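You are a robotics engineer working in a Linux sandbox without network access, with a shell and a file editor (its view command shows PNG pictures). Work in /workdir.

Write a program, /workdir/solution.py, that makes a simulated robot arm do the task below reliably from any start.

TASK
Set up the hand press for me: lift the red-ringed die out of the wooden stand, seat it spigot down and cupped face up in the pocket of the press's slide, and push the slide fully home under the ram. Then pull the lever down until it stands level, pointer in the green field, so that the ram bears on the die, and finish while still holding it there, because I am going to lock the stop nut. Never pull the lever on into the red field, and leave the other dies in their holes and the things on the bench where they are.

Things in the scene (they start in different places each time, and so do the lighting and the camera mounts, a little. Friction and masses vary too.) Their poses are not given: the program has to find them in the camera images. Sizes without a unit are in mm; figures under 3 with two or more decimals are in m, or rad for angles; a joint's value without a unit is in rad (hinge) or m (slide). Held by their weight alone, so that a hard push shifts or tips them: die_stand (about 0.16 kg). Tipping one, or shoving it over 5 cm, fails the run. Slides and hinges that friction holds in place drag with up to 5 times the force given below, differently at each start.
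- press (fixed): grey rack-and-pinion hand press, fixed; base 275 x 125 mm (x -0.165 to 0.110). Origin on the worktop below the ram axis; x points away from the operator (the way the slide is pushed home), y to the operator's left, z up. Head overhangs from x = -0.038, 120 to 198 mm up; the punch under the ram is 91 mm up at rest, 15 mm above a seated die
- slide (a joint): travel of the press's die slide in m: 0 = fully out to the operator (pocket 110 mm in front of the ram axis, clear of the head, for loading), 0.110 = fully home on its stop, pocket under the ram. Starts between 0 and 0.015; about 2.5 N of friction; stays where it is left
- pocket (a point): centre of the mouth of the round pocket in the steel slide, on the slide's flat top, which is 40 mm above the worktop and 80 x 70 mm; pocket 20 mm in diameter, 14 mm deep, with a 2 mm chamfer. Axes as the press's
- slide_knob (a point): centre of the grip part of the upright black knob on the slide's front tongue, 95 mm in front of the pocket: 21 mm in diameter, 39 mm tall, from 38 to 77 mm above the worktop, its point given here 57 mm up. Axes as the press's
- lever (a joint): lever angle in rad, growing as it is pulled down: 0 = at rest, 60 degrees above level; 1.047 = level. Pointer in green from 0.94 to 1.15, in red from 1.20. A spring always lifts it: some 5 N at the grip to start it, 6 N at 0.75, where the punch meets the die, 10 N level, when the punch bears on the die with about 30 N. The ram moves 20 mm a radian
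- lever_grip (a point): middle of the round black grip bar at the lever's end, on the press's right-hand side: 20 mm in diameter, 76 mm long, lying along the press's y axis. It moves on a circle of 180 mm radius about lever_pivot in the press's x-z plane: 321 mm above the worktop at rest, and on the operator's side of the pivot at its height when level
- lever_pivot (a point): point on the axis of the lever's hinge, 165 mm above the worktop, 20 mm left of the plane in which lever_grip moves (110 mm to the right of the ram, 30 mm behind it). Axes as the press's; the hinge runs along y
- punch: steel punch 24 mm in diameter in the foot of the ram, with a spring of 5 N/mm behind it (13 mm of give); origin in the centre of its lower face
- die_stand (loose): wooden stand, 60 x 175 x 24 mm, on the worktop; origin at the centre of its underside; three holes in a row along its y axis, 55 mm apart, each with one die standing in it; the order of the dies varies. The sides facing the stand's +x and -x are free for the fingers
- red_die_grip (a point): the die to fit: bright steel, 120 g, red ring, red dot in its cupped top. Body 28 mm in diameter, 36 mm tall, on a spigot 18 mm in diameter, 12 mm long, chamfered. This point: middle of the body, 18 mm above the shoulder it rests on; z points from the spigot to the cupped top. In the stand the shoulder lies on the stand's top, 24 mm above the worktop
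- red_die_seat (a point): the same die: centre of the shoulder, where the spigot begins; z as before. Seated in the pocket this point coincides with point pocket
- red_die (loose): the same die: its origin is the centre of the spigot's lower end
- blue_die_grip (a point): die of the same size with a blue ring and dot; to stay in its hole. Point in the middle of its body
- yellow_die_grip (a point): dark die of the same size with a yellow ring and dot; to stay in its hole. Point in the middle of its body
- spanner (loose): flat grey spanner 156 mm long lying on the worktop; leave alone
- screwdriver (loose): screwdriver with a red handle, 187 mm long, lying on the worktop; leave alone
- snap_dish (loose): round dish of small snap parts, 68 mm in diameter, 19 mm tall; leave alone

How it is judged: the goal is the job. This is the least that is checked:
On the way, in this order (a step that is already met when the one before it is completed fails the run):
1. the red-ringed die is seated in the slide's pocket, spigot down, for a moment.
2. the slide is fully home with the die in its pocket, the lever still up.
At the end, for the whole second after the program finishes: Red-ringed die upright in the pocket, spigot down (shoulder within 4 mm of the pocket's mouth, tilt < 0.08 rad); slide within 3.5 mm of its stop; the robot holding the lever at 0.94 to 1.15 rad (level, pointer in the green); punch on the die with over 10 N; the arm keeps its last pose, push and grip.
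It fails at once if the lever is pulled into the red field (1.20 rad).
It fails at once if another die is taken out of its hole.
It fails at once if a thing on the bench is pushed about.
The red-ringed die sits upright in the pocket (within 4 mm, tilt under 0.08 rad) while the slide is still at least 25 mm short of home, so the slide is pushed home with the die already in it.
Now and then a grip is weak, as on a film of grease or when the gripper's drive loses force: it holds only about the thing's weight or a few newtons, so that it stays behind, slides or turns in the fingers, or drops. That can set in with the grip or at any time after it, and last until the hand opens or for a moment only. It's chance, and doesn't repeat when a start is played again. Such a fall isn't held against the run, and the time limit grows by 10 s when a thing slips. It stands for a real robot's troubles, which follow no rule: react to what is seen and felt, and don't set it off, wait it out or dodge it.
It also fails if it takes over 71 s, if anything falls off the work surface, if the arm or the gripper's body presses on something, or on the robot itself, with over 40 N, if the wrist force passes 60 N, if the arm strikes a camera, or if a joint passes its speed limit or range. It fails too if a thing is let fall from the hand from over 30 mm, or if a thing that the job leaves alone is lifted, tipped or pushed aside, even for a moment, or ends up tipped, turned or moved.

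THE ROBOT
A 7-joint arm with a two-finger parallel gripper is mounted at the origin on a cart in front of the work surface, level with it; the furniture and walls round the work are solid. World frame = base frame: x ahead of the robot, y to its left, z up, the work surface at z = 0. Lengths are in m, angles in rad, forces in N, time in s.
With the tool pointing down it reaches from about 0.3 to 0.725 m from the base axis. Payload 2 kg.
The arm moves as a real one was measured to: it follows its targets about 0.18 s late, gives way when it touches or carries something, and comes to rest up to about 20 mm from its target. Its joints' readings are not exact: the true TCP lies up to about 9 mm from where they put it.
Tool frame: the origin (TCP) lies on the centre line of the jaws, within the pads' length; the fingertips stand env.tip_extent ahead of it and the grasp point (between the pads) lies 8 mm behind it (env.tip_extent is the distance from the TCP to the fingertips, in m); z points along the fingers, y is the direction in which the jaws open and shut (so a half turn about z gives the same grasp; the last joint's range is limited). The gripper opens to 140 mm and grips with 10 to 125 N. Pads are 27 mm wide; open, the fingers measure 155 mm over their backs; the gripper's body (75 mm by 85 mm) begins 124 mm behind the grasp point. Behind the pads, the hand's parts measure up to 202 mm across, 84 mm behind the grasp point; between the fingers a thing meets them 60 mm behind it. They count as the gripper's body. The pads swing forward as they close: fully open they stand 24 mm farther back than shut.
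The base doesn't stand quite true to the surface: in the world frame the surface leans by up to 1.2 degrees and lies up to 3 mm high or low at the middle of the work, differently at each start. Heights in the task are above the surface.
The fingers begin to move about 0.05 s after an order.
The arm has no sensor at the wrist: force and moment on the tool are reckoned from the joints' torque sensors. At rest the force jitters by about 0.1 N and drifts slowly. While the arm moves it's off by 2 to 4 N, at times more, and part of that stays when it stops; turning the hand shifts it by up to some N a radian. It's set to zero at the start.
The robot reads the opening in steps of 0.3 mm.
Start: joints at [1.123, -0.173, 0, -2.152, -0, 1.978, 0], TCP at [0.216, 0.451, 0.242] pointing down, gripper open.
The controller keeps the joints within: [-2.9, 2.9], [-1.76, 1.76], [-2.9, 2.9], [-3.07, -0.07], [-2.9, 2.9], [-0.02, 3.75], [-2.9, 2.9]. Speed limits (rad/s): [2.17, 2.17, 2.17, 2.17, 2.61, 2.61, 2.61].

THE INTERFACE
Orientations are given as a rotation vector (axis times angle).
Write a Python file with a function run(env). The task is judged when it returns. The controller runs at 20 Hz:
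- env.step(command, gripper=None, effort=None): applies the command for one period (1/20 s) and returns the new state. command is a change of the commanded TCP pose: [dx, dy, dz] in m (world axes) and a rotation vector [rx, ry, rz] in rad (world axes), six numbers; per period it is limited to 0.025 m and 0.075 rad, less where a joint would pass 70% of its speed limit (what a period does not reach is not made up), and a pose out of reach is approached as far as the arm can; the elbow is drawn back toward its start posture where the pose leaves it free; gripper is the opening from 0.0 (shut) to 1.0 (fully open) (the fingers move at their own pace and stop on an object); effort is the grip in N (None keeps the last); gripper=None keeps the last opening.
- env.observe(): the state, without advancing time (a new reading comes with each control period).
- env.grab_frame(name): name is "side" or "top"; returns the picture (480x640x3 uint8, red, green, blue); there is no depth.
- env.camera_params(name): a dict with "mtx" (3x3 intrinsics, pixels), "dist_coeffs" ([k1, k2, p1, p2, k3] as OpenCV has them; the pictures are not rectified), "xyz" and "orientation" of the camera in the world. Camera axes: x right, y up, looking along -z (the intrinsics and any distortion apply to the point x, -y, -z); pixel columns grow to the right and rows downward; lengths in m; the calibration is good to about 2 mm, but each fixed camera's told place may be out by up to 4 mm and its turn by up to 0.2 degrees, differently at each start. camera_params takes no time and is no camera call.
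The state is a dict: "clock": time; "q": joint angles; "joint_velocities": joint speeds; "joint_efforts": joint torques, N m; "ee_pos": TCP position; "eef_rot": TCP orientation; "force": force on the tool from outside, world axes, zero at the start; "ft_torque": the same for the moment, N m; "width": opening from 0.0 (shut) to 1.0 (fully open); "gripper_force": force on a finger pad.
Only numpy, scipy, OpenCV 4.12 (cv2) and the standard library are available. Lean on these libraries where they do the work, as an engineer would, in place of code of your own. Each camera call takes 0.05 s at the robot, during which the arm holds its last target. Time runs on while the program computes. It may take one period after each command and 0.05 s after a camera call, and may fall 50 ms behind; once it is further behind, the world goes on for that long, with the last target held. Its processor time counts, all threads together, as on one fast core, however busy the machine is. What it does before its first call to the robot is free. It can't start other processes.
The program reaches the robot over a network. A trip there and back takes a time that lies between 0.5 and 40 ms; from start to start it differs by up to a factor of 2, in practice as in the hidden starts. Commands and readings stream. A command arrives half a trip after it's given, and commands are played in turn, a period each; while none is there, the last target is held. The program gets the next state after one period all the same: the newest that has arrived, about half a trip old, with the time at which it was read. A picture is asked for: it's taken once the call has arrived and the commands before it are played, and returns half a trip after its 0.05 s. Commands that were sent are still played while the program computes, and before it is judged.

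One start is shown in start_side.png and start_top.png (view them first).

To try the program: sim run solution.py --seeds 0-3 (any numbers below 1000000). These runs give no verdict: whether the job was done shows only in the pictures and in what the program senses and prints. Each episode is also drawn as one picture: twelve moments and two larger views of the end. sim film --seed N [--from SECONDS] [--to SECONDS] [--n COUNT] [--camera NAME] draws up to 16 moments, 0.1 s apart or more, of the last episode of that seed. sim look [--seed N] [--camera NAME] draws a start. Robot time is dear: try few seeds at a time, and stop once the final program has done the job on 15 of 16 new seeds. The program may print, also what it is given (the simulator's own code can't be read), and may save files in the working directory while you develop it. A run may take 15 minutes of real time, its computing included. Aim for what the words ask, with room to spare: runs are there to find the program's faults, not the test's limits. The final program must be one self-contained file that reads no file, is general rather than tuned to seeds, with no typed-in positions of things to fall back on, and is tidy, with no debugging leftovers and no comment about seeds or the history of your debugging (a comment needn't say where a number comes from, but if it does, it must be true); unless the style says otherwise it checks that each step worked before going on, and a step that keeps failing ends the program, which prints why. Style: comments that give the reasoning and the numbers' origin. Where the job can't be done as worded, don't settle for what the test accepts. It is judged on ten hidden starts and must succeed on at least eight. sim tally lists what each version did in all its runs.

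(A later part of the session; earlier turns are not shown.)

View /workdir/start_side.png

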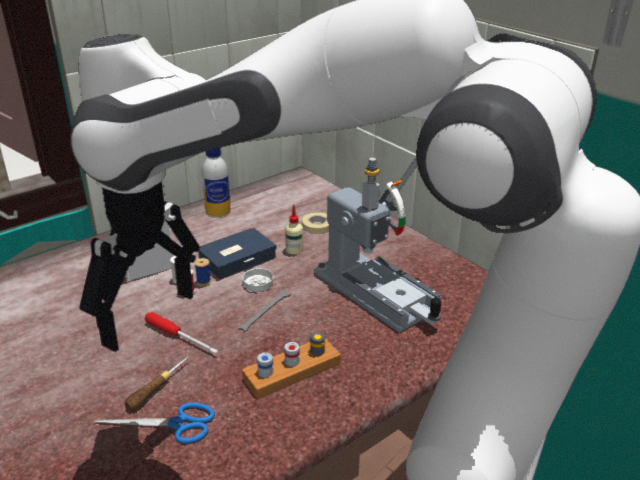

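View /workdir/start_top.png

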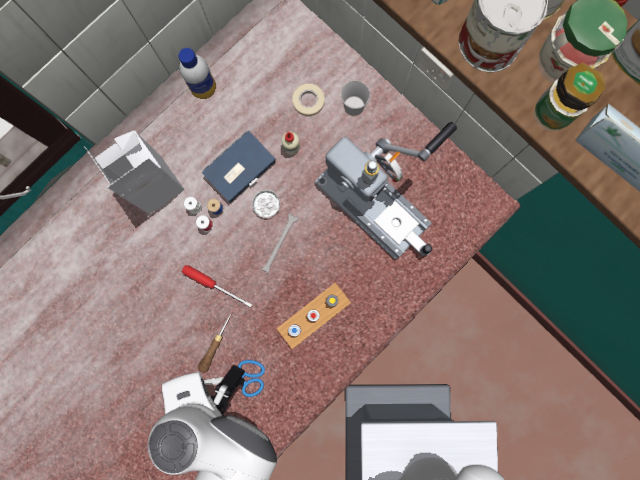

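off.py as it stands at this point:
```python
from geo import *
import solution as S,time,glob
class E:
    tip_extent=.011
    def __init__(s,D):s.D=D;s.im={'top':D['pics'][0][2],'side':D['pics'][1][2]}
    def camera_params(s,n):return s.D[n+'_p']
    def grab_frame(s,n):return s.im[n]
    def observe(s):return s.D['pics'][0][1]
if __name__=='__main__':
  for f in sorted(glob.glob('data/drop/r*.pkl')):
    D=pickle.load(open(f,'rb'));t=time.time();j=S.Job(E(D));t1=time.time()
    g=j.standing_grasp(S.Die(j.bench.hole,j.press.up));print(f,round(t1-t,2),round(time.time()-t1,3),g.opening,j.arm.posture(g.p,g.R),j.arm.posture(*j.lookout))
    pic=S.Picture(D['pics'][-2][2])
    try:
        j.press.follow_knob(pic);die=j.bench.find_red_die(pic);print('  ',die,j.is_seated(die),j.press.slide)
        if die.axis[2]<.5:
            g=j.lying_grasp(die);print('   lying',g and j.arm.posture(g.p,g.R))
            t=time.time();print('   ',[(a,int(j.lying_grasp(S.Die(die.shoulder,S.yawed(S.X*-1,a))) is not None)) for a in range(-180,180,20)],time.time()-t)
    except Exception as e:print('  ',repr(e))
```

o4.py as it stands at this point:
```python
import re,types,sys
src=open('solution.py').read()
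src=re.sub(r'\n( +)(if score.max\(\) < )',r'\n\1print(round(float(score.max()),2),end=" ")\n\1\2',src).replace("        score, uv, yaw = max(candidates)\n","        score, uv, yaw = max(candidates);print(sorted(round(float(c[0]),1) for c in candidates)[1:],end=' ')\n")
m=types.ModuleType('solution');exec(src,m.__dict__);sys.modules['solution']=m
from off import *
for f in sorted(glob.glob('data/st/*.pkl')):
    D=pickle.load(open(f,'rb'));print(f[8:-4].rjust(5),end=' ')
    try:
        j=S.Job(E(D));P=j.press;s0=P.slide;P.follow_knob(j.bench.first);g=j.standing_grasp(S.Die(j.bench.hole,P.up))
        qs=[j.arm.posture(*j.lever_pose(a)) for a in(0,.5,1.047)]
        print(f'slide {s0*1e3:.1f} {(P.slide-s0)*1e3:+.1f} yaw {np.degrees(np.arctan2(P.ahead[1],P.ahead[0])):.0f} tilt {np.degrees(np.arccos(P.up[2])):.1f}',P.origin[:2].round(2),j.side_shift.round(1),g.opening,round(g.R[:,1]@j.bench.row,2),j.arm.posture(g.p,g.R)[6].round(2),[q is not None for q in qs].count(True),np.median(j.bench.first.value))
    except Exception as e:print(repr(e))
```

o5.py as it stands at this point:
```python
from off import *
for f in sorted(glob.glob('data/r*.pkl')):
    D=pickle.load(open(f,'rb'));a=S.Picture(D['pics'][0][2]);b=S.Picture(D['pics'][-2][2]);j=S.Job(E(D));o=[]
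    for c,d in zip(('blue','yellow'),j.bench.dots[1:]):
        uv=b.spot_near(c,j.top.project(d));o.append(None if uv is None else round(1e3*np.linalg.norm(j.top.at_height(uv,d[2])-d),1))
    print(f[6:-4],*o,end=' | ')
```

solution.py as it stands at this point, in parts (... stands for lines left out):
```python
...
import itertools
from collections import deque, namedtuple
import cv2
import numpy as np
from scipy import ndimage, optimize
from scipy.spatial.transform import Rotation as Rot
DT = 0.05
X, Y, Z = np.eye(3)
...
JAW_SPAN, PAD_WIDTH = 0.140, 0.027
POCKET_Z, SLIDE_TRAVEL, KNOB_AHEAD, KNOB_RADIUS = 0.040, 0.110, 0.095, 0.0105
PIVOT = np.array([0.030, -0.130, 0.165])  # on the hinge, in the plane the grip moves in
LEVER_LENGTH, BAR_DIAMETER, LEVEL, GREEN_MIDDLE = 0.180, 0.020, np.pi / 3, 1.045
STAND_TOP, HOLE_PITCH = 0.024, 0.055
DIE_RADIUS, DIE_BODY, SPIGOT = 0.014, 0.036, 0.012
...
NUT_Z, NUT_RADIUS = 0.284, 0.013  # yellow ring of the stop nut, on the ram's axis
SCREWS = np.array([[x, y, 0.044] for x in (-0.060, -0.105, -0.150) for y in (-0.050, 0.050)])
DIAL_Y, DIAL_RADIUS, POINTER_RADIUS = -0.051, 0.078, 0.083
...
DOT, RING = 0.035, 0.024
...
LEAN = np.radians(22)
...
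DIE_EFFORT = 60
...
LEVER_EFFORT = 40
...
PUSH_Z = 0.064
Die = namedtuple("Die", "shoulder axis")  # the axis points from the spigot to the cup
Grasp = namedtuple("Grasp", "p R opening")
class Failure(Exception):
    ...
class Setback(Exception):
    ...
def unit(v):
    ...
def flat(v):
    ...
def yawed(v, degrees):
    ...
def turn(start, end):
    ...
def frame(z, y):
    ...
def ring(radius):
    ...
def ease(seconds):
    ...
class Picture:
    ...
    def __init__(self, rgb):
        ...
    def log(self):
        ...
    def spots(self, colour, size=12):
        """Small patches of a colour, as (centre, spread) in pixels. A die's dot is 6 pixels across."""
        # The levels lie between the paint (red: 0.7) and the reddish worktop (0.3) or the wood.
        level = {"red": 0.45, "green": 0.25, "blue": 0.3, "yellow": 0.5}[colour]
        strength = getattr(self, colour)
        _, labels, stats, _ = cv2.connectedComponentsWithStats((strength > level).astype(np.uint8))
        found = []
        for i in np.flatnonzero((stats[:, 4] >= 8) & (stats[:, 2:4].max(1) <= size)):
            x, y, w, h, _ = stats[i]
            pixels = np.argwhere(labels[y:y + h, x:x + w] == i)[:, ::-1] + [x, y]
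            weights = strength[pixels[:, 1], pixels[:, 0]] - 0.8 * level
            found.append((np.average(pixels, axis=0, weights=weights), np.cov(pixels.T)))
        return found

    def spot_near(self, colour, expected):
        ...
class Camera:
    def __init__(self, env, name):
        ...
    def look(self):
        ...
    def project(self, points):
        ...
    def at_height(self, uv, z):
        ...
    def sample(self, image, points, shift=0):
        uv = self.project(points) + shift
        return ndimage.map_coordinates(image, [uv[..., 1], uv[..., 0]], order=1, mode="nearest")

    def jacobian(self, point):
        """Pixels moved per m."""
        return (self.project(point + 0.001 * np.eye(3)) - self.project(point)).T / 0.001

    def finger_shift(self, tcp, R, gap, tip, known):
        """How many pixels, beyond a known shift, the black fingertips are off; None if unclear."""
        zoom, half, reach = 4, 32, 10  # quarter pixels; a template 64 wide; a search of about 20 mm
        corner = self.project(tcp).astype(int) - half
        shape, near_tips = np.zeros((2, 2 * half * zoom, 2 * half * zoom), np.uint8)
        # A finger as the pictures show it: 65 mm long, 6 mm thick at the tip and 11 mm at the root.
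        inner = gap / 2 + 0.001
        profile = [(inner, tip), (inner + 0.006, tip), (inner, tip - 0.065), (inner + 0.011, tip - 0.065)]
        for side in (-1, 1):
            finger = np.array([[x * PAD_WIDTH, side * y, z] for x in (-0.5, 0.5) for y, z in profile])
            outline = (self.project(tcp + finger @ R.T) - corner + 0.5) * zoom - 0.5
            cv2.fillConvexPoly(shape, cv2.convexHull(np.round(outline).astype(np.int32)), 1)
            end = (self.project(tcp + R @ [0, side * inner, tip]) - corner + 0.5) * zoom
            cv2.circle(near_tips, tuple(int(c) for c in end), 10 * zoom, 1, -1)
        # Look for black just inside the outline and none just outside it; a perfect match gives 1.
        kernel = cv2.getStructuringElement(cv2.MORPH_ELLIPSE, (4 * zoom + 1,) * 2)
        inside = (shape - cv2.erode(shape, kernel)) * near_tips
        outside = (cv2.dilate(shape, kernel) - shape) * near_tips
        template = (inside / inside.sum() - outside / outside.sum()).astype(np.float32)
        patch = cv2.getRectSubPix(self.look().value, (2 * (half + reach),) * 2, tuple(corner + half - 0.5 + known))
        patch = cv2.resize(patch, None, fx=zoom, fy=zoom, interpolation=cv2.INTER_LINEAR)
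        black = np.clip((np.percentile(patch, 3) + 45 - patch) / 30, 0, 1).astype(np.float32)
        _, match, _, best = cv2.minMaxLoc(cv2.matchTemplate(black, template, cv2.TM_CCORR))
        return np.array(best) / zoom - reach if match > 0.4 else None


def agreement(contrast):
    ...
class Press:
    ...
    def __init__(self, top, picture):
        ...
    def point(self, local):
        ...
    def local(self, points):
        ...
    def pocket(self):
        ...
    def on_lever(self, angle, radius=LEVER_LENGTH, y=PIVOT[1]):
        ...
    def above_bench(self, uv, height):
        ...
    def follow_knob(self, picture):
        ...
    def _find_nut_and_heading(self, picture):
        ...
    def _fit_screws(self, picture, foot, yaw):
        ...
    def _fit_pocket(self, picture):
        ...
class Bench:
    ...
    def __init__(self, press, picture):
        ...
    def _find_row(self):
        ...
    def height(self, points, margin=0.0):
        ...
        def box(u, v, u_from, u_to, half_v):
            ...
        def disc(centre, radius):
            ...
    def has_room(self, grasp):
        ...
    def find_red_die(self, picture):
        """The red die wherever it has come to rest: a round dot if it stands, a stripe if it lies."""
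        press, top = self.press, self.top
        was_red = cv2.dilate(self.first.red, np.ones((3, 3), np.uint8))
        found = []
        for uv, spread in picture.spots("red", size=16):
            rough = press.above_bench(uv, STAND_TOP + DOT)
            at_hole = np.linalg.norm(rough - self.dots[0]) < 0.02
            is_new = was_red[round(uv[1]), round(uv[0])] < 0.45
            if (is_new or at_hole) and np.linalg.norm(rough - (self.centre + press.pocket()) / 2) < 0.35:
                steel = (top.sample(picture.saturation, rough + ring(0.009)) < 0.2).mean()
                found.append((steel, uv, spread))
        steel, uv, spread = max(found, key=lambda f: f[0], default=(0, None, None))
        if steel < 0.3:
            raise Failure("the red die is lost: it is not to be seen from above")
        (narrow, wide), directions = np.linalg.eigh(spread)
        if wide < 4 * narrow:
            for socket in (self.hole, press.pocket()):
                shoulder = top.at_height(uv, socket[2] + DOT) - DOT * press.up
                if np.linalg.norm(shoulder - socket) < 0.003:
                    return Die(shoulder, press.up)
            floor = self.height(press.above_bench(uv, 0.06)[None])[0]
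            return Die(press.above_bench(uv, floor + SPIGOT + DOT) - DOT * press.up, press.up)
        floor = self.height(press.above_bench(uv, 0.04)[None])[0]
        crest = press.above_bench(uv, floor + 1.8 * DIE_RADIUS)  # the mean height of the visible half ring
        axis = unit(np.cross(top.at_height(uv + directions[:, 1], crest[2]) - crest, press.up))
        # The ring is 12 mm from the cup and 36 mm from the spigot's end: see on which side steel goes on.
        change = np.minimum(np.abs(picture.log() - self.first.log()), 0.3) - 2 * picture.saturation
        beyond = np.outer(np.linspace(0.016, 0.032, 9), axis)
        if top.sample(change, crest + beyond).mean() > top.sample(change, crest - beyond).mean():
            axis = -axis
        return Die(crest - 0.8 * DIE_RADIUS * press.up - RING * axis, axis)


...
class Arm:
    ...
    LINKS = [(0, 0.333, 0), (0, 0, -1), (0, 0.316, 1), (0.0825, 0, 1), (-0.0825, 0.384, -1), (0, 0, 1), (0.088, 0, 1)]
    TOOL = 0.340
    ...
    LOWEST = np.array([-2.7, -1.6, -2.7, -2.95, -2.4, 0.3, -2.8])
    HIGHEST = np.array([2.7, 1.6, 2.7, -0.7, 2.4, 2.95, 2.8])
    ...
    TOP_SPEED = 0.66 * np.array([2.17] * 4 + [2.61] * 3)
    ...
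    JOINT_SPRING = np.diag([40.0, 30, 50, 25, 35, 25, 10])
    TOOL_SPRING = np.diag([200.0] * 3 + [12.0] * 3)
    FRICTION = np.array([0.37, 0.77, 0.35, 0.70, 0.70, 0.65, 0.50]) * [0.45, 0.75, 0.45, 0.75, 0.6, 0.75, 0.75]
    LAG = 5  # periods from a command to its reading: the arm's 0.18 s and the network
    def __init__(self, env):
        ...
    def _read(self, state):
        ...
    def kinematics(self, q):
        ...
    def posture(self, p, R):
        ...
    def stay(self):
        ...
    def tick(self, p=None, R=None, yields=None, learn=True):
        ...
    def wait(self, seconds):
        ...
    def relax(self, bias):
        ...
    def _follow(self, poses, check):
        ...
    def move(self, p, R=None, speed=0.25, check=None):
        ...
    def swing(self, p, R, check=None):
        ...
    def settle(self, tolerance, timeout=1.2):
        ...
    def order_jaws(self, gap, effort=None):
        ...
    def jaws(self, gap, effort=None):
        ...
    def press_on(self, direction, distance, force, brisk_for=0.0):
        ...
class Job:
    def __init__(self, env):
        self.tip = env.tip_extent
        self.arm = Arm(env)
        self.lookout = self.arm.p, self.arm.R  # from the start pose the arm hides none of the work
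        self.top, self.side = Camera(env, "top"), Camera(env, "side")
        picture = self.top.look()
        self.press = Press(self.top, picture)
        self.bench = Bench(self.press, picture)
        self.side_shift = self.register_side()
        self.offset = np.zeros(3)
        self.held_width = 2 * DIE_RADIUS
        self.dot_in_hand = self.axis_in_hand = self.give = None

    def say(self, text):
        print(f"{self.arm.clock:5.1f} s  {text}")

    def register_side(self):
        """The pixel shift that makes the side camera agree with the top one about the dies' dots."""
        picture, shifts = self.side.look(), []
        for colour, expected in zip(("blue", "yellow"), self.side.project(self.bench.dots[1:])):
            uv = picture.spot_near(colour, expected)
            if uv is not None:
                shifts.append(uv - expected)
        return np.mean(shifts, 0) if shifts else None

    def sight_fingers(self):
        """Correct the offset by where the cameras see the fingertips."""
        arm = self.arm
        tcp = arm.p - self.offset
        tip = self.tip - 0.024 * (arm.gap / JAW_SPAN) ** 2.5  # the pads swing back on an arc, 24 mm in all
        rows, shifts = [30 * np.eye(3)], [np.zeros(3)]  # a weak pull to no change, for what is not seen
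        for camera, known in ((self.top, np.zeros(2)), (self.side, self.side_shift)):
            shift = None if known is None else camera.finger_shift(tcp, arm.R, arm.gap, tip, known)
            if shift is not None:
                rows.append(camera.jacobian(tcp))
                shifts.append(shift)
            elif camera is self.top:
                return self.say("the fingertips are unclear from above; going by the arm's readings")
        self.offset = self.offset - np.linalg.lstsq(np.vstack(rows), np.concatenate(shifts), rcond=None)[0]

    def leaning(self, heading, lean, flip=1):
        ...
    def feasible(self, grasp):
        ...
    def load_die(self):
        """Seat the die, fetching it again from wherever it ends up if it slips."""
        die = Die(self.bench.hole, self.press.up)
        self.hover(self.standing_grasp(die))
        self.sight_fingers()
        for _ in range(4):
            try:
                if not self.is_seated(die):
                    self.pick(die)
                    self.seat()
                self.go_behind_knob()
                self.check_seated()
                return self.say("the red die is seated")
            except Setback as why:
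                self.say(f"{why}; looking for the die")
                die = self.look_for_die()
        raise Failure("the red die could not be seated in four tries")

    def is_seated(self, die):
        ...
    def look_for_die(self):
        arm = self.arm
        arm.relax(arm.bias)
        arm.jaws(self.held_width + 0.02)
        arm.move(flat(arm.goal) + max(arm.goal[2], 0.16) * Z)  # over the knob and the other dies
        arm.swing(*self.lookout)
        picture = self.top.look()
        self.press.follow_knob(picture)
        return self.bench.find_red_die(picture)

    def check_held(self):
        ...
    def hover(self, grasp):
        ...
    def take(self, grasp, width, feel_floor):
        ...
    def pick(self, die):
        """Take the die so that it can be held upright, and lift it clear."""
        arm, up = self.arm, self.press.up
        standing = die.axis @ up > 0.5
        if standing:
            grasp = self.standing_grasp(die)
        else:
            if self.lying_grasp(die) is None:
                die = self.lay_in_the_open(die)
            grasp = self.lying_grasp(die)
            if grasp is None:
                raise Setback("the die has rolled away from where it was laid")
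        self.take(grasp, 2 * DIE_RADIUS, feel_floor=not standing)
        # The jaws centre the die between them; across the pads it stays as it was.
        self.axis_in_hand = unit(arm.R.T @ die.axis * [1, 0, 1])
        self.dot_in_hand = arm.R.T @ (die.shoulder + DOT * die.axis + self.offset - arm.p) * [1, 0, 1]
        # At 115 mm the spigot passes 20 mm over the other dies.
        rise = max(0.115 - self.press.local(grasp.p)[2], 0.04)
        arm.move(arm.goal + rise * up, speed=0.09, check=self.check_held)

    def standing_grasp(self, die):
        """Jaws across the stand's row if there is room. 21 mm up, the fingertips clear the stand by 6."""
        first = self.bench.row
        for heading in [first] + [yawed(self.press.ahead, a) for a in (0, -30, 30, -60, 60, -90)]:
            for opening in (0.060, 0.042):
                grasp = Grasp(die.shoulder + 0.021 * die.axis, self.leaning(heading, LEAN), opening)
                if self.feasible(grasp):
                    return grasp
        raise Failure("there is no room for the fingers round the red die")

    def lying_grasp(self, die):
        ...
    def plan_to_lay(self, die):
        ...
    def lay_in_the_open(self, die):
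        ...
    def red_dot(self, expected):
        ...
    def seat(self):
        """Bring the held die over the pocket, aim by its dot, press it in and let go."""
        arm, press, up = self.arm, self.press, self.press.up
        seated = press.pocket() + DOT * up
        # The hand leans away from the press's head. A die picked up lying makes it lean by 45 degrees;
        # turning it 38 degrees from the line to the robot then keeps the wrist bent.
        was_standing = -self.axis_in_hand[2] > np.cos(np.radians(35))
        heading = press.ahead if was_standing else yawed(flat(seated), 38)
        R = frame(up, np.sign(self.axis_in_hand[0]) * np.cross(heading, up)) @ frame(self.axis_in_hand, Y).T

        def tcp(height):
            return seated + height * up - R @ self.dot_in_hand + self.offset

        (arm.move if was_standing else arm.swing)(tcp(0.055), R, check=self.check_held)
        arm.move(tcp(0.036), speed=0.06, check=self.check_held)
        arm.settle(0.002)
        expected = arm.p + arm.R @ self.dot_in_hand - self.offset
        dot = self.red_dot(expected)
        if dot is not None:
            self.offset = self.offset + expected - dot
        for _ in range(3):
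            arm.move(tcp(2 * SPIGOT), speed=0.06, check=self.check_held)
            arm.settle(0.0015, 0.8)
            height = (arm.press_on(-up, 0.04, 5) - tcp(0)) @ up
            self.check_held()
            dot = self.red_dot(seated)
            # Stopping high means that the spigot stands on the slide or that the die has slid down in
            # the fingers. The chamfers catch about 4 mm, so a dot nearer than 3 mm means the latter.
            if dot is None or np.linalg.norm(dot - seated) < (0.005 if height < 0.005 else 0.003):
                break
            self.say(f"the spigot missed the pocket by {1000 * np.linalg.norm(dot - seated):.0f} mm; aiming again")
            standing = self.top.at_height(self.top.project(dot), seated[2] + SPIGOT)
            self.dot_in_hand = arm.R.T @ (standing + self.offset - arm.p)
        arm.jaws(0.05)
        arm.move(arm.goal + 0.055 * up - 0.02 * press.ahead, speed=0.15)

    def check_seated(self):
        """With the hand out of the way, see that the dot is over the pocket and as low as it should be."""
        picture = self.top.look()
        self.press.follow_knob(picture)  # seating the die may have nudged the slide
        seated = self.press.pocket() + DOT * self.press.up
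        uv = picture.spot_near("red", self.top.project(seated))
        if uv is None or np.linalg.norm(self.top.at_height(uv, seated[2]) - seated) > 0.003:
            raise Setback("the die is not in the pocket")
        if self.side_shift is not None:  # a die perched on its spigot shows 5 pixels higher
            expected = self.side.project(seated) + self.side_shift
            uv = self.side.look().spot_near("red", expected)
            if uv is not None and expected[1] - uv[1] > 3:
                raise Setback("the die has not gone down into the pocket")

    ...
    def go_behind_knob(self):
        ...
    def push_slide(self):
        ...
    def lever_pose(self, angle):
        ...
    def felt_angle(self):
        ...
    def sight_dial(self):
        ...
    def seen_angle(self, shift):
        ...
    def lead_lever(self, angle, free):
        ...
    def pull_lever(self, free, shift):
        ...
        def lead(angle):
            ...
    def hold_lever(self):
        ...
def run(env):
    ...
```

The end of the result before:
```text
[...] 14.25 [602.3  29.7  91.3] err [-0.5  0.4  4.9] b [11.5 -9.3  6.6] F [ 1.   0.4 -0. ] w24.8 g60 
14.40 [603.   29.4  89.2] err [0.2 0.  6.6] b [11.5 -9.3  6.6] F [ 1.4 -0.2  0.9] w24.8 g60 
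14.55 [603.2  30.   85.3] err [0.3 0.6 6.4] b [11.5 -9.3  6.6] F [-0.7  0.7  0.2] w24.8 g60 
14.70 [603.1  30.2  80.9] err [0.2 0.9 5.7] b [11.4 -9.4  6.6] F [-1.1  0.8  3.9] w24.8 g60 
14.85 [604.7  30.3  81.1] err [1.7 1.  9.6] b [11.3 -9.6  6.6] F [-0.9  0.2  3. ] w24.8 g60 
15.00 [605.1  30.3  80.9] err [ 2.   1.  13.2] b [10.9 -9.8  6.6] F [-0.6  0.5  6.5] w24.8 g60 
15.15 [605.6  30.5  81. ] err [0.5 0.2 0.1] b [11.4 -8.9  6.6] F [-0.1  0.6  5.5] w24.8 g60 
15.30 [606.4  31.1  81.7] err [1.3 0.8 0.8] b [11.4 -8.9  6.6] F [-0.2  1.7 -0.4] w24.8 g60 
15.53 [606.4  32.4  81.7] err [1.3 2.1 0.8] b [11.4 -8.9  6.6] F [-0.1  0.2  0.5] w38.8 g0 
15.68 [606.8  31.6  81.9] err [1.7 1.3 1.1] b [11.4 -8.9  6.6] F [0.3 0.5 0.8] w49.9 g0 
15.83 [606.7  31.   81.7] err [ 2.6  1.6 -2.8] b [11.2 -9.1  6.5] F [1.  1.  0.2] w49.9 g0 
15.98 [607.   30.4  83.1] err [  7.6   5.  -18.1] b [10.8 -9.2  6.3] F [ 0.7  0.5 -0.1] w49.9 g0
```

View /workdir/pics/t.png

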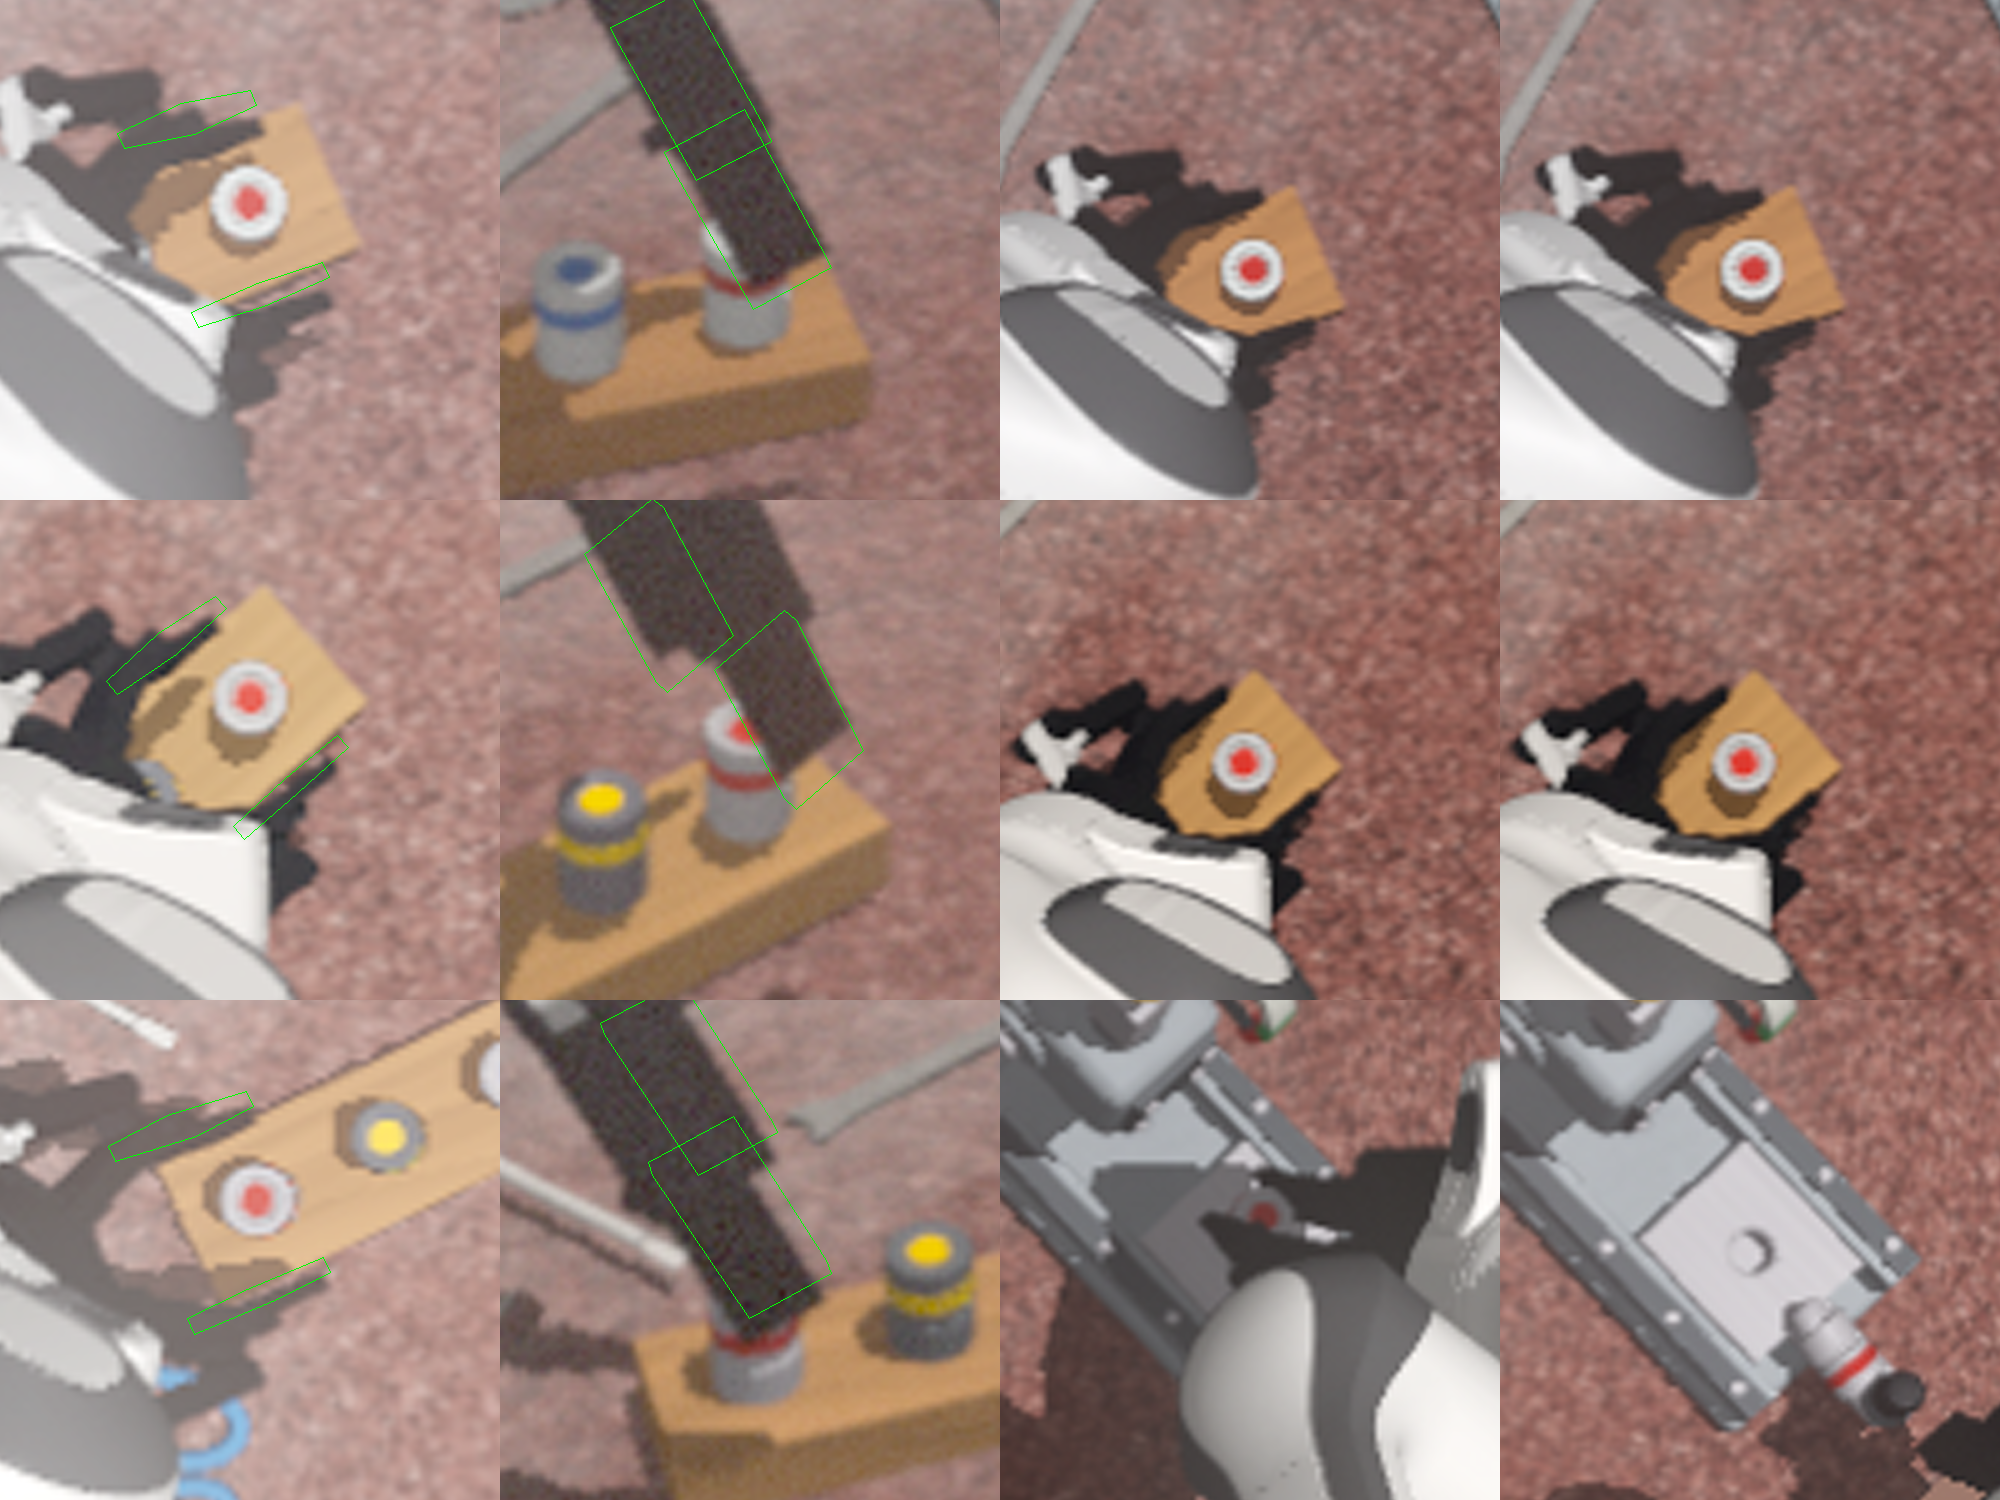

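```bash
cd /workdir; cp solution.py v9_solution.bak; python3 - <<'E'
s=open('solution.py').read()
def rep(a,b):
    global s
    assert s.count(a)==1,a
    s=s.replace(a,b)
rep('''        # The levels lie between the paint (red: 0.7) and the reddish worktop (0.3) or the wood.
        level = {"red": 0.45, "green": 0.25, "blue": 0.3, "yellow": 0.5}[colour]
        strength = getattr(self, colour)
''','''        level = {"red": 0.28, "green": 0.25, "blue": 0.3, "yellow": 0.5}[colour]  # about half the paint's
        strength = getattr(self, colour)
        if colour == "red":  # in shadow the paint is hardly redder than the worktop: go by contrast
            disc = cv2.getStructuringElement(cv2.MORPH_ELLIPSE, (11, 11))
            strength = cv2.morphologyEx(strength, cv2.MORPH_TOPHAT, disc)
''')
rep('''    def finger_shift(self''','''    def dies_shift(self, dots, colours):
        """How many pixels upright dies with their dots here are off in a slanting view; None if unclear.

        Dot and ring are alike in colour and only 8 pixels apart, so the whole pattern is matched:
        paint on the dot and on the ring's near side, bare steel on the rim between and below the ring.
        """
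        picture = self.look()
        steps = np.arange(-10, 10.1, 0.5)
        shifts = np.array(list(itertools.product(steps, steps)))
        score = np.zeros(len(shifts))
        for dot, colour in zip(dots, colours):
            near = ring(DIE_RADIUS)[ring(1) @ unit(flat(self.pos - dot)) > 0.6]
            parts = [ring(0.004), near + (RING - DOT) * Z, ring(0.0115), near + (RING - DOT - 0.009) * Z]
            paint, band, rim, body = (self.sample(getattr(picture, colour), dot + part, shifts[:, None]).mean(1)
                                      for part in parts)
            score += (paint + band - rim - body) / 2 / len(dots)
        print('score',round(score.max(),2),end=' ')
        return shifts[score > score.max() - 0.02].mean(0) if score.max() > 0.25 else None

    def finger_shift(self''')
a=s.index("    def register_side");b=s.index("    def sight_fingers");s=s[:a]+s[b:]
rep("        self.side_shift = self.register_side()\n",'''        # The shift that makes the side camera agree with the top one about the dies.
        self.side_shift = self.side.dies_shift(self.bench.dots, ("red", "blue", "yellow"))
''')
rep('''            expected = self.side.project(seated) + self.side_shift
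            uv = self.side.look().spot_near("red", expected)
            if uv is not None and expected[1] - uv[1] > 3:
''','''            shift = self.side.dies_shift([seated], ["red"])
            if shift is not None and self.side_shift[1] - shift[1] > 3:
''')
rep('''        self.offset = self.offset - np.linalg.lstsq(np.vstack(rows), np.concatenate(shifts), rcond=None)[0]
''','''        self.offset = self.offset - np.linalg.lstsq(np.vstack(rows), np.concatenate(shifts), rcond=None)[0]
        self.offset[2] = np.clip(self.offset[2], -0.010, 0.010)  # more than the readings' 9 mm is a misreading
''')
rep("        self.hover(self.standing_grasp(die))\n","        self.hover(self.standing_grasp(die)._replace(opening=0.060))  # tips well apart, to be seen clearly\n")
rep("            for opening in (0.060, 0.042):\n","            for opening in (0.048, 0.040):  # less than the stand's 60 mm, so that it cannot be gripped\n")
rep("        arm.jaws(self.held_width + 0.02)\n","        arm.jaws(min(max(arm.gap, self.held_width) + 0.02, JAW_SPAN))  # let go of whatever it may be\n")
rep('''        # The hand leans away from the press's head. A die picked up lying makes it lean by 45 degrees;
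        # turning it 38 degrees from the line to the robot then keeps the wrist bent.
''','''        # The hand leans away from the press's head. Turned less from the line to the robot, the wrist
        # would go straight; turned more, it would come between the top camera and the die.
        # A die picked up lying makes the hand lean by 45 degrees, which takes and allows more.
''')
rep("heading = press.ahead if was_standing else yawed(flat(seated), 38)","heading = yawed(flat(seated), 25 if was_standing else 38)")
rep('''        if dot is not None:
            self.offset = self.offset + expected - dot
''','''        if dot is None:
            self.say("the die's dot is not to be seen; aiming by the arm's readings")
        else:
            self.offset = self.offset + expected - dot
''')
rep('''        # At 115 mm the spigot passes 20 mm over the other dies.
        rise = max(0.115 - self.press.local(grasp.p)[2], 0.04)
        arm.move(arm.goal + rise * up, speed=0.09, check=self.check_held)
''','''        # Slowly until the spigot is out: a quick start swerves by more than its play and drags the stand.
        arm.move(arm.goal + (SPIGOT + 0.006) * up, speed=0.03, check=self.check_held)
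        # With the TCP at 115 mm the spigot passes 20 mm over the other dies.
        rise = max(0.115 - self.press.local(arm.goal - self.offset)[2], 0.02)
        arm.move(arm.goal + rise * up, speed=0.15, check=self.check_held)
''')
rep("is_new = was_red[round(uv[1]), round(uv[0])] < 0.45","is_new = was_red[round(uv[1]), round(uv[0])] < 0.5")
open('solution.py','w').write(s)
E
cat > o7.py <<'E'
from off import *
import importlib.machinery as M
O=M.SourceFileLoader('old','v9_solution.bak').load_module()
for f in sorted(glob.glob('data/st/*.pkl'))+sorted(glob.glob('data/r*.pkl')):
    D=pickle.load(open(f,'rb'));e=E(D);print(f[5:-4].rjust(9),end=' ');t=time.time();j=S.Job(e);t=time.time()-t;o=O.Job(e)
    print(j.side_shift.round(1),'vs old',(j.side_shift-o.side_shift).round(1),'dot',round(1e3*np.linalg.norm(j.bench.hole-o.bench.hole),1),j.standing_grasp(S.Die(j.bench.hole,j.press.up)).opening,end=' ')
    if len(D['pics'])>4:
        n,s,e.im['top']=D['pics'][2];e.im['side']=D['pics'][3][2];j.arm._read(s);j.sight_fingers();print('off',(j.offset*1e3).round(1),end=' ')
        for n,s,im in D['pics'][4:]:
            if n=='top' and .16<s['width']<.2 and s['ee_pos'][1]<.15:
                e.im['top']=im;d=j.red_dot(s['ee_pos']-j.offset+[0,0,.014]);print('held',d is not None,end=' ')
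            if n=='side' and s['width']<.01 and s['ee_pos'][2]<.08 and s['ee_pos'][0]<.55:
                e.im['side']=im;sh=j.side.dies_shift([j.press.pocket()+.035*j.press.up],['red']);print('seat',sh if sh is None else (sh-j.side_shift).round(1),end=' ')
    print()
for f in sorted(glob.glob('data/drop/*.pkl')):
    D=pickle.load(open(f,'rb'));j=S.Job(E(D));o=O.Job(E(D))
    for m,k in((S,j),(O,o)):
        try:print(k.bench.find_red_die(m.Picture(D['pics'][-2][2])))
        except Exception as x:print(x)
E
python3 o7.py
```

```text
 st/11271 score 0.64 [4.5 0.1] vs old [-0.2 -0.1] dot 0.1 0.048 
 st/13051 score 0.63 [-1.8 -3.2] vs old [ 0.1 -0.3] dot 0.2 0.048 
 st/13105 score 0.63 [ 0.6 -0.7] vs old [ 0.1 -0. ] dot 0.3 0.048 
  st/1685 score 0.64 [ 1.5 -3.4] vs old [ 0.1 -0.2] dot 0.1 0.048 
 st/18551 score 0.65 [ 1.2 -1.5] vs old [0. 0.] dot 0.1 0.048 
 st/18858 score 0.64 [0.8 3.2] vs old [ 0.1 -0.3] dot 0.1 0.048 
 st/28701 score 0.64 [-2.8  2. ] vs old [ 0.1 -0.3] dot 0.2 0.048 
 st/30374 score 0.62 [0.  1.1] vs old [-0.1 -0.2] dot 0.2 0.048 
 st/34089 score 0.64 [-4.7  1.2] vs old [-0.  -0.2] dot 0.2 0.048 
 st/35616 score 0.52 [3.5 5.2] vs old [ 0.  -0.2] dot 0.0 0.048 
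 st/39539 score 0.62 [-3.5 -2.5] vs old [ 0.1 -0.4] dot 0.3 0.048 
 st/41038 score 0.66 [ 4.2 -0.5] vs old [-0.  -0.3] dot 0.3 0.048 
 st/42184 score 0.62 [-3.8  1.2] vs old [-0.2 -0.1] dot 0.1 0.048 
 st/44742 score 0.64 [-1.2 -1.8] vs old [ 0.1 -0.3] dot 0.2 0.048 
 st/48489 score 0.65 [-0.8  0.2] vs old [ 0.1 -0.1] dot 0.1 0.048 
 st/48899 score 0.62 [-4.5  1.6] vs old [-0.  -0.1] dot 0.4 0.048 
  st/5090 score 0.63 [2.9 3.7] vs old [ 0.  -0.1] dot 0.4 0.048 
 st/52834 score 0.57 [ 1.2 -0.5] vs old [-0.1 -0.1] dot 0.2 0.048 
 st/56360 score 0.65 [2.2 0.8] vs old [-0.3 -0.3] dot 0.4 0.048 
 st/58914 score 0.55 [-0.5  2.6] vs old [-0.  -0.1] dot 0.2 0.048 
 st/58954 score 0.64 [-4.   0.1] vs old [-0.1 -0.3] dot 0.2 0.048 
 st/65055 score 0.65 [-4.2 -3. ] vs old [ 0.1 -0.2] dot 0.2 0.048 
 st/71222 score 0.6 [-1.2  6.2] vs old [-0.2 -0.2] dot 0.1 0.048 
 st/73509 score 0.63 [-1.5  0.4] vs old [-0.2 -0.2] dot 0.1 0.048 
 st/74034 score 0.56 [1.6 0.8] vs old [-0.3 -0.4] dot 0.3 0.048 
 st/76344 score 0.66 [ 3.2 -1. ] vs old [-0.1 -0.1] dot 0.3 0.048 
 st/79195 score 0.6 [ 0.  -4.2] vs old [-0.2 -0.3] dot 0.3 0.048 
  st/8065 score 0.64 [-1.5 -2.5] vs old [-0.  -0.1] dot 0.2 0.048 
 st/82353 score 0.61 [ 0.5 -0.5] vs old [ 0.1 -0.1] dot 0.4 0.048 
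  st/8802 score 0.65 [0.2 1.2] vs old [ 0.  -0.3] dot 0.2 0.048 
 st/88210 score 0.64 [3.2 1.5] vs old [-0.2 -0.3] dot 0.5 0.048 
 st/88476 score 0.66 [-0.2  1. ] vs old [ 0.  -0.3] dot 0.2 0.048 
 st/89690 score 0.65 [6.1 1.3] vs old [-0.1 -0.2] dot 0.3 0.048 
 st/93985 score 0.64 [-3.8 -1.5] vs old [-0.  -0.4] dot 0.2 0.048 
 st/95783 score 0.64 [0.2 0.5] vs old [ 0.1 -0.2] dot 0.1 0.048 
  st/9613 score 0.65 [ 2.9 -3.3] vs old [-0.3 -0.3] dot 0.4 0.048 
   r10740 score 0.65 [-1.   0.5] vs old [-0.1 -0.2] dot 0.1 0.048 off [ 6.5 -2.7  0.1] 
   r17127 score 0.62 [ 2. -1.] vs old [ 0.1 -0.2] dot 0.2 0.048 off [ 9.4 -5.1  5.1] 
   r19455 score 0.63 [-1.2 -0.5] vs old [-0. -0.] dot 0.2 0.048 off [5.3 1.  4.8] 
   r25094 score 0.66 [0.8 4. ] vs old [-0.1 -0.5] dot 0.3 0.048 off [ 7.5 -3.2 -4.3] 
   r33768 score 0.54 [-2.  -4.5] vs old [-0.8 -8.6] dot 0.2 0.048 off [9.  1.5 5.2] 
   r41158 score 0.54 [-1.5 -5.1] vs old [-0.1 -9.4] dot 0.1 0.048 off [ 7.  -2.9  3.2] 
   r46338 score 0.64 [ 4.5 -0.6] vs old [-0.2 -0.2] dot 0.3 0.048 off [10.  -6.2 -0.3] held True held True score 0.55 seat [-0.6 -0.1] 
   r46382 score 0.57 [-2.4 -2.2] vs old [-0.1 -0.1] dot 0.2 0.048 off [10.5 -0.   4.1] held True held True score 0.56 seat [0.2 0. ] 
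   r47571 score 0.61 [1.5 0.4] vs old [-0.2 -0.1] dot 0.1 0.048 off [ 9.3 -3.8  0.8] held True held True score 0.63 seat [-0.8 -0.4] 
   r48699 score 0.64 [-2.2 -2.5] vs old [ 0.  -0.1] dot 0.1 0.048 off [9.8 1.1 2. ] held True held True held True score 0.63 seat [-0.5  0.5] 
   r51394 score 0.5 [-0.5  1.4] vs old [ 0.  -0.3] dot 0.1 0.048 off [ 7.6 -1.7  1.9] held True held True score 0.52 seat [-0.1 -0.6] 
   r53041 score 0.64 [2.3 3.7] vs old [-0.  -0.1] dot 0.2 0.048 off [ 4.5 -4.6  2.8] 
   r56953 score 0.57 [1. 1.] vs old [-0.  -0.2] dot 0.2 0.048 off [ 5.4 -1.7  6.6] held True held True score 0.07 seat None 
   r58584 score 0.54 [-1.8 -3.8] vs old [-0.  -0.2] dot 0.0 0.048 off [12.4  0.5 -0.9] held True held True held True held True held True 
    r6532 score 0.63 [2.2 1. ] vs old [-0.1 -0.4] dot 0.1 0.048 off [ 9.1 -1.9 -2.3] held True held True 
   r66547 score 0.64 [-0.2  2.2] vs old [-0.3 -0.2] dot 0.1 0.048 off [ 4.2 -0.4 -0.9] 
   r74041 score 0.61 [-1.9 -2.7] vs old [-0.2 -0.4] dot 0.3 0.048 off [7.6 4.2 1.7] held True held True score 0.63 seat [-0.4 -0.3] 
   r81365 score 0.64 [-1.2  3.5] vs old [-0.1 -0.2] dot 0.4 0.048 off [ 4.2 -0.5  2. ] held True held True held True score 0.61 seat [-0.5 -0.5] 
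   r86481 score 0.43 [-2.   1.1] vs old [-0.2  0. ] dot 0.1 0.048 off [ 6.5 -3.1  1. ] 
   r89532 score 0.65 [2.  4.5] vs old [0.1 0. ] dot 0.3 0.048 off [ 3.1 -1.2 -3.4] held True held True held True score 0.59 seat [-0.2 -1.5] 
   r89714 score 0.58 [2.3 0.3] vs old [ 0.1 -0.2] dot 0.4 0.048 off [ 6.8 -8.   1.8] held True held True held True score 0.58 seat [-0.7  0. ] 
   r90219 score 0.67 [-0.5 -3.5] vs old [ 0.1 -0.2] dot 0.1 0.048 off [9.9 0.8 6.3] 
   r90351 score 0.63 [-2.8  1.2] vs old [-0.2 -0.2] dot 0.3 0.048 off [ 3.6 -3.1 -2.2] held True held True score 0.62 seat [ 0.  -0.8] 
   r91956 score 0.55 [ 1.  -0.9] vs old [-0.2 -0.2] dot 0.1 0.048 off [11.6 -1.6  2. ] held True held True score 0.6 seat [-1.  -0.6] 
   r97541 score 0.64 [4.8 0.8] vs old [-0.  -0.1] dot 0.3 0.048 off [10.6 -4.8 -3.1] held True held True score 0.63 seat [-0.8 -1.2] 
   r98249 score 0.63 [-1.  1.] vs old [ 0.1 -0.2] dot 0.1 0.048 off [ 6.4  4.4 -3.9] held True held True score 0.59 seat [-0.2 -0.5] 
score 0.65 Die(shoulder=array([0.3957, 0.3111, 0.0204]), axis=array([-0.0112,  0.0084,  0.9999]))
Die(shoulder=array([0.3958, 0.3113, 0.0204]), axis=array([-0.0112,  0.0084,  0.9999]))
score 0.62 Die(shoulder=array([0.6699, 0.4829, 0.0065]), axis=array([-0.0072,  0.0133,  0.9999]))
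Die(shoulder=array([0.4222, 0.1379, 0.0113]), axis=array([-0.282 , -0.9594,  0.0107]))
score 0.63 Die(shoulder=array([0.6152, 0.0677, 0.0583]), axis=array([ 0.874 , -0.4858,  0.0111]))
Die(shoulder=array([0.6149, 0.0672, 0.0583]), axis=array([ 0.8869, -0.4619,  0.0109]))
score 0.66 Die(shoulder=array([0.4801, 0.2046, 0.016 ]), axis=array([ 0.634 , -0.7732, -0.0147]))
Die(shoulder=array([0.4805, 0.2049, 0.016 ]), axis=array([ 0.6273, -0.7786, -0.0148]))
score 0.5 Die(shoulder=array([0.7724, 0.0367, 0.012 ]), axis=array([-0.9999, -0.0138,  0.0103]))
the red die is lost: it is not to be seen from above
score 0.64 Die(shoulder=array([0.6302, 0.5463, 0.0086]), axis=array([-0.4641, -0.8856,  0.0166]))
the red die is lost: it is not to be seen from above
score 0.54 Die(shoulder=array([0.5483, 0.0688, 0.04  ]), axis=array([-0.0061,  0.0082,  0.9999]))
Die(shoulder=array([0.5482, 0.0685, 0.04  ]), axis=array([-0.0061,  0.0082,  0.9999]))
score 0.63 Die(shoulder=array([0.5992, 0.0337, 0.04  ]), axis=array([-0.0003, -0.0184,  0.9998]))
Die(shoulder=array([0.5989, 0.0338, 0.04  ]), axis=array([-0.0003, -0.0184,  0.9998]))
score 0.64 Die(shoulder=array([0.4781, 0.2633, 0.0265]), axis=array([ 0.0154, -0.0028,  0.9999]))
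Die(shoulder=array([0.4778, 0.2635, 0.0265]), axis=array([ 0.0154, -0.0028,  0.9999]))
score 0.61 the red die is lost: it is not to be seen from above
the red die is lost: it is not to be seen from above
score 0.43 Die(shoulder=array([0.6104, 0.0467, 0.04  ]), axis=array([ 0.0106, -0.0119,  0.9999]))
Die(shoulder=array([0.6101, 0.047 , 0.04  ]), axis=array([ 0.0106, -0.0119,  0.9999]))
score 0.67 Die(shoulder=array([0.7415, 0.0401, 0.0134]), axis=array([ 0.8754, -0.4835,  0.0007]))
Die(shoulder=array([0.4973, 0.3059, 0.012 ]), axis=array([-0.9383,  0.3459,  0.0008]))
```

```bash
cd /workdir; python3 - <<'E'
s=open('solution.py').read()
def rep(a,b):
    global s
    assert s.count(a)==1,a
    s=s.replace(a,b)
rep("        print('score',round(score.max(),2),end=' ')\n","")
rep("if score.max() > 0.25 else None","if score.max() > 0.25 else None  # dies: 0.4 to 0.7")
rep("        was_red = cv2.dilate(self.first.red, np.ones((3, 3), np.uint8))\n","        now, before = (cv2.dilate(p.red, np.ones((3, 3), np.uint8)) for p in (picture, self.first))\n")
rep("""            is_new = was_red[round(uv[1]), round(uv[0])] < 0.5
""","""            pixel = round(uv[1]), round(uv[0])
            is_new = now[pixel] > max(0.42, before[pixel] + 0.08)  # the worktop's own red is about 0.3
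""")
open('solution.py','w').write(s)
E
awk 'length>120' solution.py; cp data/r56953.pkl data/r97541.pkl data/r46382.pkl data/r47571.pkl data/drop/; cat > o8.py <<'E'
from off import *
import importlib.machinery as M
O=M.SourceFileLoader('old','v9_solution.bak').load_module()
for f in sorted(glob.glob('data/drop/*.pkl')):
    D=pickle.load(open(f,'rb'));j=S.Job(E(D));o=O.Job(E(D))
    for n,s,im in D['pics'][4:-1]:
        if n!='top' or not(s['width']>.3):continue
        r=[]
        for m,k in((S,j),(O,o)):
            try:d=k.bench.find_red_die(m.Picture(im));r.append(np.r_[d.shoulder,d.axis].round(3))
            except Exception as x:r.append('lost')
        print(f[10:-4],round(s['clock']),*r)
E
python3 o8.py; for s in 209 212 215; do sim run solution.py --seeds $s | grep -v -e drawn -e printed & done; wait; sim tally solution.py | tail -1
```

```text
r10740 12 [ 0.396  0.311  0.02  -0.011  0.008  1.   ] [ 0.396  0.311  0.02  -0.011  0.008  1.   ]
r17127 14 [ 0.422  0.138  0.011 -0.272 -0.962  0.011] [ 0.422  0.138  0.011 -0.282 -0.959  0.011]
r19455 14 [ 0.615  0.068  0.058  0.874 -0.486  0.011] [ 0.615  0.067  0.058  0.887 -0.462  0.011]
r19455 14 [ 0.615  0.068  0.058  0.874 -0.486  0.011] [ 0.615  0.067  0.058  0.887 -0.462  0.011]
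r25094 13 [ 0.48   0.205  0.016  0.634 -0.773 -0.015] [ 0.481  0.205  0.016  0.627 -0.779 -0.015]
r46382 13 [ 0.495  0.369  0.014 -0.325  0.946  0.002] [ 0.495  0.369  0.014 -0.322  0.947  0.002]
r47571 14 [ 0.478  0.097  0.014  0.313 -0.95   0.006] [ 0.478  0.097  0.014  0.293 -0.956  0.006]
r47571 29 [ 0.501  0.153  0.013 -0.39  -0.921  0.009] [ 0.5    0.154  0.013 -0.312 -0.95   0.009]
r51394 13 [ 0.527  0.121  0.014  0.244 -0.97  -0.001] [ 0.526  0.12   0.014  0.296 -0.955 -0.001]
r51394 28 [ 0.504  0.156  0.015 -0.381 -0.925  0.006] [ 0.503  0.156  0.015 -0.341 -0.94   0.005]
r53041 14 lost lost
r53041 14 lost lost
r6532 18 [ 0.599  0.034  0.04  -0.    -0.018  1.   ] [ 0.599  0.034  0.04  -0.    -0.018  1.   ]
r66547 13 [ 0.478  0.263  0.026  0.015 -0.003  1.   ] [ 0.478  0.263  0.026  0.015 -0.003  1.   ]
r74041 12 [ 0.494  0.122  0.013  0.531 -0.847  0.013] [ 0.494  0.122  0.013  0.53  -0.848  0.013]
r74041 27 [ 0.484  0.144  0.012 -0.38  -0.925  0.011] [ 0.485  0.144  0.012 -0.415 -0.91   0.011]
r86481 16 [ 0.61   0.047  0.04   0.011 -0.012  1.   ] [ 0.61   0.047  0.04   0.011 -0.012  1.   ]
r90219 14 [ 0.498  0.306  0.012 -0.949  0.315  0.001] [ 0.497  0.306  0.012 -0.938  0.346  0.001]
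r97541 11 [ 0.388  0.361  0.043 -0.564  0.825  0.013] [ 0.387  0.36   0.043 -0.519  0.855  0.014]
seed 209: ran (33.91 s)
  peaks (forces smoothed over 0.04 s; joint_speed as a share of its limit): {'wrist_N': 22.13, 'joint_speed': 0.7}
     18.8 s  the red die is seated
     22.7 s  the slide is home (seen +0.7 mm from its stop)
     32.5 s  holding the lever at 1.04 rad by its pointer (hand: 1.07 rad, 14 N)
1 run
seed 215: ran (32.48 s)
  peaks (forces smoothed over 0.04 s; joint_speed as a share of its limit): {'wrist_N': 23.04, 'joint_speed': 0.72}
     17.0 s  the red die is seated
     20.7 s  the slide is home (seen +1.0 mm from its stop)
     31.1 s  holding the lever at 1.03 rad by its pointer (hand: 1.06 rad, 13 N)
1 run
seed 212: ran (35.88 s)
  peaks (forces smoothed over 0.04 s; joint_speed as a share of its limit): {'wrist_N': 21.57, 'joint_speed': 0.72}
     14.2 s  the spigot missed the pocket by 7 mm; aiming again
     20.6 s  the red die is seated
     24.4 s  the slide is home (seen -0.0 mm from its stop)
     34.5 s  holding the lever at 1.03 rad by its pointer (hand: 1.05 rad, 13 N)
1 run
version 12, solution.py as it stands: 3 runs, on seeds 209,212,215; peak wrist force 23 N, highest fall 0 mm, largest shift of a thing to be left alone 0 mm
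```

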